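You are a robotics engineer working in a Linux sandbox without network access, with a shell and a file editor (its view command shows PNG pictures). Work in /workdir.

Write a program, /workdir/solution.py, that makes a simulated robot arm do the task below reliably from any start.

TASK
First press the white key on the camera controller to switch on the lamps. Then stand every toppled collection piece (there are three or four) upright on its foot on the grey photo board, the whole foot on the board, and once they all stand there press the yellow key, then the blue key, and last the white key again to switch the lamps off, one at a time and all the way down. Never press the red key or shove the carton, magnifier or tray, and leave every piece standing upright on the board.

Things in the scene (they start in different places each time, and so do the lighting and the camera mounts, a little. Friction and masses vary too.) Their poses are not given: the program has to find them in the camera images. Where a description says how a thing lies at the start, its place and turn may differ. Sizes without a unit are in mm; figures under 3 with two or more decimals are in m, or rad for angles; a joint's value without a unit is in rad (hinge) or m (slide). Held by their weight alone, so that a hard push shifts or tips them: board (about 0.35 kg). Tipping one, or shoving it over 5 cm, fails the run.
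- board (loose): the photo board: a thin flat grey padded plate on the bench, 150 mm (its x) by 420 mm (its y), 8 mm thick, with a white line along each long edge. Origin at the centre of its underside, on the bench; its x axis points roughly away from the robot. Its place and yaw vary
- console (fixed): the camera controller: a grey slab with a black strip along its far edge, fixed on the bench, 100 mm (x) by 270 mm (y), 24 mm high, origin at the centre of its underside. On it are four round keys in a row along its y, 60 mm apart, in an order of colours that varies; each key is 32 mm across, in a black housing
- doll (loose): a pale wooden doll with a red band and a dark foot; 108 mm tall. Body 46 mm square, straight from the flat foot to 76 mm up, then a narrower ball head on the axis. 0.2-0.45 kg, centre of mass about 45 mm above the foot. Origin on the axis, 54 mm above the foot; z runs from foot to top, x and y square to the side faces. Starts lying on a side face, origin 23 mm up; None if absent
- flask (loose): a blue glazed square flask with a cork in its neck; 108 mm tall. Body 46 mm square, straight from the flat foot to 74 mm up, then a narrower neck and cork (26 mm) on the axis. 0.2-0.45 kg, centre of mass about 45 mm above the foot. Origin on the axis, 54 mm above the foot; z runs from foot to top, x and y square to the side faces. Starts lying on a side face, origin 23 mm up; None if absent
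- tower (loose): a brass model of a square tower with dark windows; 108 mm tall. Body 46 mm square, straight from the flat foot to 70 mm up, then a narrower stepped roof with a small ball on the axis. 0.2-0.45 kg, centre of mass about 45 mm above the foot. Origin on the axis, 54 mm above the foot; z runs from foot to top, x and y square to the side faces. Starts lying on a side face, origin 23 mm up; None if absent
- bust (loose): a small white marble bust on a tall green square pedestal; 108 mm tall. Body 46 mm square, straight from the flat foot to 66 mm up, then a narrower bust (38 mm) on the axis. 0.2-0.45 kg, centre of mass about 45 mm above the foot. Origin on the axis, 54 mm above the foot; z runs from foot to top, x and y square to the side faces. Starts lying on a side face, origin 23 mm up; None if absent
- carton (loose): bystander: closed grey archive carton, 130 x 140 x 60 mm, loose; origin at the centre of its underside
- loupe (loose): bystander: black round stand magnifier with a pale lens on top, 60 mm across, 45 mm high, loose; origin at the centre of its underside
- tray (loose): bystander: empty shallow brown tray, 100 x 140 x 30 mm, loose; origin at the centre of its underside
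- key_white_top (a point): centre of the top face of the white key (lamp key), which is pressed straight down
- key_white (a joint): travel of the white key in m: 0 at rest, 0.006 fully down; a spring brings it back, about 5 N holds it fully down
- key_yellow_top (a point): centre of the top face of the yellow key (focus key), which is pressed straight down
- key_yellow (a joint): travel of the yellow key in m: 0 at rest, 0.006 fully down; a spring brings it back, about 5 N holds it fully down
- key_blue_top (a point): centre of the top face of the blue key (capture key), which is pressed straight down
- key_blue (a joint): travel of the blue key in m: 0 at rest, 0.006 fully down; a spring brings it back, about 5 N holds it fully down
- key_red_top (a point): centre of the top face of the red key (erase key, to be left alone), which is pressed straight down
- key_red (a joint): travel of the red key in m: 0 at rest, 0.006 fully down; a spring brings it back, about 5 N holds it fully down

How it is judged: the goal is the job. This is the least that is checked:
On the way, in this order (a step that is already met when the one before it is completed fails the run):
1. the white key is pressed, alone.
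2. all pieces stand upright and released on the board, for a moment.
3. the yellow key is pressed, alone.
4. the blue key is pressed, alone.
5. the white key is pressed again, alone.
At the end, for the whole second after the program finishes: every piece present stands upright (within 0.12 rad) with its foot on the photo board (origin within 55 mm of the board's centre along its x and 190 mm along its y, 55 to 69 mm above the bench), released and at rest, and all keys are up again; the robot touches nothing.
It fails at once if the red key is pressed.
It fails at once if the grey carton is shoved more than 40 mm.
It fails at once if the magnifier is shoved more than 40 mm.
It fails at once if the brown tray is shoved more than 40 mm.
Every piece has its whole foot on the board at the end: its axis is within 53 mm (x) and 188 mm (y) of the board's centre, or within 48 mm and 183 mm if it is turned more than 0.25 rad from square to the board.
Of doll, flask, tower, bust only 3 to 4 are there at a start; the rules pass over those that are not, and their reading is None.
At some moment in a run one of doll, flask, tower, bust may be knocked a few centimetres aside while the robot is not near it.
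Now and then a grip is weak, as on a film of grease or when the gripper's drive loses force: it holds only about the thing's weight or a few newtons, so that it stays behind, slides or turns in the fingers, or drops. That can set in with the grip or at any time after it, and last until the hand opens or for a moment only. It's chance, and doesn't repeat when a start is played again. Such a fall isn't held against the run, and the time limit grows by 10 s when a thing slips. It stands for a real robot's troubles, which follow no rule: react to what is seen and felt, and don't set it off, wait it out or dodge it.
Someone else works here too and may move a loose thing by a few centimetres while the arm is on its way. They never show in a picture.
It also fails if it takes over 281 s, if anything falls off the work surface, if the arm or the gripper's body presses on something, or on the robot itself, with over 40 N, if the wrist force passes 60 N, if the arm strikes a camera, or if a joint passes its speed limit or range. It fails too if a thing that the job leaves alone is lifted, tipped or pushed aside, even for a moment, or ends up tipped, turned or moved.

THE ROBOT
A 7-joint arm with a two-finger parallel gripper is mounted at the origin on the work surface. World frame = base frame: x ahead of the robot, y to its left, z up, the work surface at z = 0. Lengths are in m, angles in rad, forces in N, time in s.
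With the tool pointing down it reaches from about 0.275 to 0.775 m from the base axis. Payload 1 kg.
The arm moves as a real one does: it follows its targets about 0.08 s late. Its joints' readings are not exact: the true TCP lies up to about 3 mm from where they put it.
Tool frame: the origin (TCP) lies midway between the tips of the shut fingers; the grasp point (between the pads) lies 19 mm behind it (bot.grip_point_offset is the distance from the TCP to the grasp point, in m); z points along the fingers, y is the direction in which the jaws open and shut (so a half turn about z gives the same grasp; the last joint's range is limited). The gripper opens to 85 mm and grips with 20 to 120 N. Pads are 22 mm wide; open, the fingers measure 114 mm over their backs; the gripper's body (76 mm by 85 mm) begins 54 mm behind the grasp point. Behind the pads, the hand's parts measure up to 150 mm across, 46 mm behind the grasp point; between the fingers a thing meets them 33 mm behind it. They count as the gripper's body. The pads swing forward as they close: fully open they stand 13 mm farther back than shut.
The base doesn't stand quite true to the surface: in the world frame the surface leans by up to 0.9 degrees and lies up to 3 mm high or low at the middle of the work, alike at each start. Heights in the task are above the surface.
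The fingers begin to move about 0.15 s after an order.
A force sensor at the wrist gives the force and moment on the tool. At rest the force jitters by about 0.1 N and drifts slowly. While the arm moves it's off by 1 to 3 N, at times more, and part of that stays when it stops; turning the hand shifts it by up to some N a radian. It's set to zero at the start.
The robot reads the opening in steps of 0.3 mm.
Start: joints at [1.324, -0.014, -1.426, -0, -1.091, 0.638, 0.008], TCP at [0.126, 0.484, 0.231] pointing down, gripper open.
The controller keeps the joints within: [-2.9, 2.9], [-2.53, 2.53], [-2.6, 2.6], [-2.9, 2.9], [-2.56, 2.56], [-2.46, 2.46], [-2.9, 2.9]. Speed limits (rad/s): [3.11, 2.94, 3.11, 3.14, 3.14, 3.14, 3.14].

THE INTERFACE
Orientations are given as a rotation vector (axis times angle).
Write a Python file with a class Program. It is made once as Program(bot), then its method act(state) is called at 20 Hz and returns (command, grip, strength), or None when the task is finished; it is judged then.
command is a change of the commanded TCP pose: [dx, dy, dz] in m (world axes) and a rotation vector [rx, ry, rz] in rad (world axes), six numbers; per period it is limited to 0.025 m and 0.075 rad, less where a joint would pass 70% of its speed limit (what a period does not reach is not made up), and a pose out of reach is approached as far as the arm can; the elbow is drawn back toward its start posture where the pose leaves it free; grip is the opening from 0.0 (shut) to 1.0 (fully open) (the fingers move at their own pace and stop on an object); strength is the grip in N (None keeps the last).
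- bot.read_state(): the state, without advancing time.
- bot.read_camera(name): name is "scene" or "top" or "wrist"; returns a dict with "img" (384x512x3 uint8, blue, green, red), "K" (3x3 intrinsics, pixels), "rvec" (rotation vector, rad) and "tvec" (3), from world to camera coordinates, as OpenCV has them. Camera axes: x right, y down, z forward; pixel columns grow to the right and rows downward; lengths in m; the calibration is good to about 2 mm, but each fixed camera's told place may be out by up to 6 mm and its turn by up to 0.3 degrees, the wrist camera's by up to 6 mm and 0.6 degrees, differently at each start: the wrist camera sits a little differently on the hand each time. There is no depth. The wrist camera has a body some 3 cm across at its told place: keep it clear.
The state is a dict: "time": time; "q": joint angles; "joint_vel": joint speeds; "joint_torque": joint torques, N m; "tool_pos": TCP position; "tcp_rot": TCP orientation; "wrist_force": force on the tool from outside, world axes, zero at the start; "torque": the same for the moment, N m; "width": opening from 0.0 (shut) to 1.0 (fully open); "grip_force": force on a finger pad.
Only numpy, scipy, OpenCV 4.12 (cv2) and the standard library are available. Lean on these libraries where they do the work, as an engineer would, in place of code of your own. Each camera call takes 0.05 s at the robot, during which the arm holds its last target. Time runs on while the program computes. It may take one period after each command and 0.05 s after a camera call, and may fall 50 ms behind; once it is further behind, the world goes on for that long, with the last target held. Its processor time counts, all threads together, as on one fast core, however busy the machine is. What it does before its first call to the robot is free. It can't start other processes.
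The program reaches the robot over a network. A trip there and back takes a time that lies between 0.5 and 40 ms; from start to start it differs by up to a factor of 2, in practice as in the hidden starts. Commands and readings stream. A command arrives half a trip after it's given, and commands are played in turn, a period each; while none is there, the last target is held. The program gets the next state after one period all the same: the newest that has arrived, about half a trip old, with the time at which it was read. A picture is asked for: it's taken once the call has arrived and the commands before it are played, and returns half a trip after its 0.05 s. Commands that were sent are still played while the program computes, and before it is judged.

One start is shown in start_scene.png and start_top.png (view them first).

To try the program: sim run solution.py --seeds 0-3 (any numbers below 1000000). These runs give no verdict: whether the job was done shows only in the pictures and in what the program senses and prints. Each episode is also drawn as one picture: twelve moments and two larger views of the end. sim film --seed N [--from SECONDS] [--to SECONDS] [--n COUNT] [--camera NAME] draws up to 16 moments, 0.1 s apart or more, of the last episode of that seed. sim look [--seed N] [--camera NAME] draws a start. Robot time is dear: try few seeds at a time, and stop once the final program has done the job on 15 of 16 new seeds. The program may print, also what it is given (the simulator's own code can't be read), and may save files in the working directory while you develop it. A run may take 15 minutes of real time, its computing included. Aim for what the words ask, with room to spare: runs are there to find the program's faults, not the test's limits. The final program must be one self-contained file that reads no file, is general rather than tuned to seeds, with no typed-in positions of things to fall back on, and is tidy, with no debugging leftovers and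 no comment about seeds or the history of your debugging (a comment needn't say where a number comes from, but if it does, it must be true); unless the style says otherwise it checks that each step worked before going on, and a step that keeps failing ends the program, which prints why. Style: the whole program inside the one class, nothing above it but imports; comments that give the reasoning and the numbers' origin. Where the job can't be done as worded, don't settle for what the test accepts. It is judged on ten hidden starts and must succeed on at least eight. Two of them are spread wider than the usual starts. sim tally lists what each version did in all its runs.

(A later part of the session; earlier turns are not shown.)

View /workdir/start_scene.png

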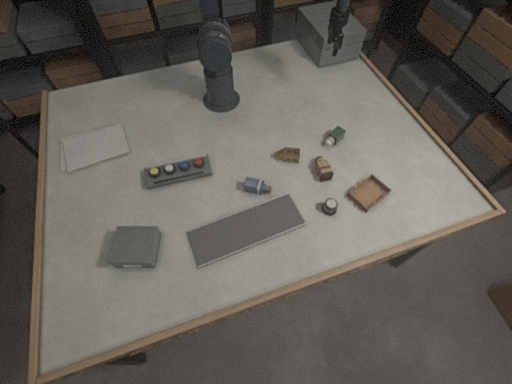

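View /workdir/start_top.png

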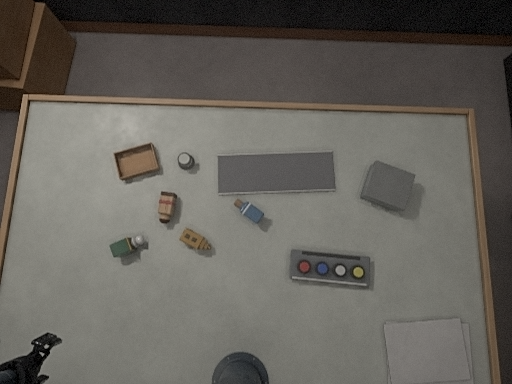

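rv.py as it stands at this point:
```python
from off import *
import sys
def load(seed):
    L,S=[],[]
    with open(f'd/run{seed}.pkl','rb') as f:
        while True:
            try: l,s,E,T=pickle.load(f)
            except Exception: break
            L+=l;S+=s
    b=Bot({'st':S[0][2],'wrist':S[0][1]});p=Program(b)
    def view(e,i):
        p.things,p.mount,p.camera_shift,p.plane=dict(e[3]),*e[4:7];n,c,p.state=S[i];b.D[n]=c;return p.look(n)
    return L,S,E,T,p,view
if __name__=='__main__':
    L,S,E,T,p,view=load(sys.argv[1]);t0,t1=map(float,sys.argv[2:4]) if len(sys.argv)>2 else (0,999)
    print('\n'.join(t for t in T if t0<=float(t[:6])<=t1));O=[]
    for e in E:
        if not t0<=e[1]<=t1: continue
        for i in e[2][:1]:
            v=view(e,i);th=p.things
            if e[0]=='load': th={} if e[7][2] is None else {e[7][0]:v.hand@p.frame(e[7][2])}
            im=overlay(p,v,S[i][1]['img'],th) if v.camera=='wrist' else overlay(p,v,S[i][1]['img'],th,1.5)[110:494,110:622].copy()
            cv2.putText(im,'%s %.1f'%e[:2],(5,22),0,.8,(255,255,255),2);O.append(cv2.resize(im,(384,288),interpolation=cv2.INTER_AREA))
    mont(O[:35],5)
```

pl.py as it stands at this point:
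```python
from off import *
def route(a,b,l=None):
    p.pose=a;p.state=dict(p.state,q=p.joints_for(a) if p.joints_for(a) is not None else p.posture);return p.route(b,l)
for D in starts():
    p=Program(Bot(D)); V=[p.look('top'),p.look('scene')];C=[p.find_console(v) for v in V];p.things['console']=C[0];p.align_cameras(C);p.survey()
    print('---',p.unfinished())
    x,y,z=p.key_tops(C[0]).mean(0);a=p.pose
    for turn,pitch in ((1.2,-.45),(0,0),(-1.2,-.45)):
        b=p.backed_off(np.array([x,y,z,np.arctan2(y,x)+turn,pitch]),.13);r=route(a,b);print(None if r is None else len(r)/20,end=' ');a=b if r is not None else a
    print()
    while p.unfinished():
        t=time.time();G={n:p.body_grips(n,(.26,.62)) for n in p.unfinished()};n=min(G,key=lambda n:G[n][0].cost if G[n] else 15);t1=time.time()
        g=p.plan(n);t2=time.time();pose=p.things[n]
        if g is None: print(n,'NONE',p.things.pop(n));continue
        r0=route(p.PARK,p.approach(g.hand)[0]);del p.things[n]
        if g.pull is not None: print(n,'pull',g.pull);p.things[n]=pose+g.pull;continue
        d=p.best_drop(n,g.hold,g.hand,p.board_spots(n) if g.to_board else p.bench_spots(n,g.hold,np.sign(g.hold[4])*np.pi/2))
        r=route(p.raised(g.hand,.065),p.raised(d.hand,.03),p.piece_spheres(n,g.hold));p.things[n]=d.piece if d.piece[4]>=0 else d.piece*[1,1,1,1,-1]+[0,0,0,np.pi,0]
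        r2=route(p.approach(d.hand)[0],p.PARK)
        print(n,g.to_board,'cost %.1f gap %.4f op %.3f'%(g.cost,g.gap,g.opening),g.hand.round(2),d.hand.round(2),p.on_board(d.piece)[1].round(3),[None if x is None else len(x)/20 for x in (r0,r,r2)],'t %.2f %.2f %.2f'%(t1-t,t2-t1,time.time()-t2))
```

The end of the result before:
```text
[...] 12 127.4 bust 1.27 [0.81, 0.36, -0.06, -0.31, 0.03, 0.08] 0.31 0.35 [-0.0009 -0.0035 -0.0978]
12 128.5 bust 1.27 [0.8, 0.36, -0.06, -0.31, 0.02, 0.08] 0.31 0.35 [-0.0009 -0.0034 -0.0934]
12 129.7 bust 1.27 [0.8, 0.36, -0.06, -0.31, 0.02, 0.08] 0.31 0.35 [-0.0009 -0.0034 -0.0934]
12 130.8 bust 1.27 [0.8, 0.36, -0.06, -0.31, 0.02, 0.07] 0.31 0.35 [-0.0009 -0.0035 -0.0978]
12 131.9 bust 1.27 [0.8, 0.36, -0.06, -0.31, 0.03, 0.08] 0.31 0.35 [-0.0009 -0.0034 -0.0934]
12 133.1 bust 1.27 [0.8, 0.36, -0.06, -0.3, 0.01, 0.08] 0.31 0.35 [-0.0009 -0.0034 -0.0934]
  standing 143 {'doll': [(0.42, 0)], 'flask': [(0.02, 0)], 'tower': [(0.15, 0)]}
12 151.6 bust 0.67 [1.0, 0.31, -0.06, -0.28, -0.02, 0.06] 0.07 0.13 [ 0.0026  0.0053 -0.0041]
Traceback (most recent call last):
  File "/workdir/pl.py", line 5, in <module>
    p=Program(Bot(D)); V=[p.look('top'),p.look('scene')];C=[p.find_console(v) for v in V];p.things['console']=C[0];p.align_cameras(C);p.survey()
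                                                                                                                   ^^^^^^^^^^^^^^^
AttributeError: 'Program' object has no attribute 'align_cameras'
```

```bash
cd /workdir; sed -i 's/p.align_cameras(C);p.survey()/p.survey();p.align_scene_camera();p.survey()/' pl.py; cat > t5.py <<'E'
from rv import *
O=[]
for seed,t,rel in ((2,158,[.0094,-.0032,0]),(12,115,[-.0042,.0057,0]),(1,108,[-.0072,.0091,0])):
    L,S,E,T,p,view=load(seed);e=[e for e in E if e[0]=='survey' and abs(e[1]-t)<1.5][0];e[5]['scene']=e[5]['top']+rel
    V=[view(e,i) for i in e[2]]
    for n in p.PIECES:
        x=p.things.pop(n)
        if not x[4]: print(seed,n,[round(p.polish(p.scorer(n,[v],x),x,[.003,.003,0,.1,0])[0],2) for v in V],[(round(a,2),(b-x).round(3)) for a,b in p.candidates(n,V,p.FIELD,3)])
    for v,i in zip(V,e[2]):
        u,w=np.int32(p.project(v,p.things['board'][:3])[0]);c=np.s_[w-45:w+30,u-60:u+60]
        s,h=cv2.cartToPolar(v.colour[...,0],v.colour[...,1],angleInDegrees=True)
        O+=[cv2.resize(x[c],None,fx=4,fy=4,interpolation=cv2.INTER_CUBIC) for x in (S[i][1]['img'],cv2.cvtColor(np.uint8(np.dstack([h/2,np.clip(s*1500,0,255),100+155*v.free])),cv2.COLOR_HSV2BGR))]
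mont(O,4)
E
python3 t5.py
```

View /workdir/m.png

```text
2 doll [np.float64(0.37), np.float64(0.56)] [(0.52, array([ 0.006,  0.002, -0.   , -0.027,  0.   ])), (0.21, array([ 0.026,  0.18 , -0.   ,  0.335,  0.   ])), (-0.42, array([-0.25 , -0.128, -0.008, -0.418,  0.   ]))]
2 tower [np.float64(0.45), np.float64(0.41)] [(0.45, array([ 0.007,  0.004, -0.   ,  0.029,  0.   ])), (0.45, array([ 0.006,  0.003, -0.   ,  0.051,  0.   ])), (-0.33, array([-0.018, -0.19 ,  0.   ,  0.589,  0.   ]))]
2 bust [np.float64(0.1), np.float64(0.16)] [(0.13, array([0.004, 0.   , 0.   , 0.177, 0.   ]))]
12 doll [np.float64(0.41), np.float64(0.48)] [(0.47, array([ 0.003, -0.001,  0.   ,  0.082,  0.   ])), (0.42, array([ 0.014,  0.09 , -0.   ,  0.093,  0.   ])), (0.03, array([ 0.014,  0.476, -0.01 , -0.469,  0.   ]))]
12 flask [np.float64(-0.05), np.float64(0.07)] [(0.02, array([ 0.002, -0.004,  0.001, -1.463,  0.   ]))]
12 tower [np.float64(0.18), np.float64(-0.15)] [(0.15, array([ 0.002, -0.001,  0.   , -0.64 ,  0.   ]))]
1 doll [np.float64(0.34), np.float64(0.45)] [(0.43, array([ 0.003, -0.   , -0.   ,  0.005,  0.   ])), (0.29, array([-0.002,  0.094,  0.   , -0.384,  0.   ])), (0.13, array([ 0.075,  0.634, -0.029,  9.179,  1.571]))]
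1 flask [np.float64(0.2), np.float64(0.37)] [(0.31, array([ 0.003, -0.001,  0.   , -0.137,  0.   ]))]
1 tower [np.float64(0.42), np.float64(0.43)] [(0.43, array([ 0.003, -0.002, -0.   ,  0.043,  0.   ])), (-0.27, array([ 0.011, -0.092, -0.   ,  0.62 ,  0.   ]))]
1 bust [np.float64(0.24), np.float64(0.38)] [(0.35, array([ 0.003, -0.001,  0.   , -0.051,  0.   ]))]
```

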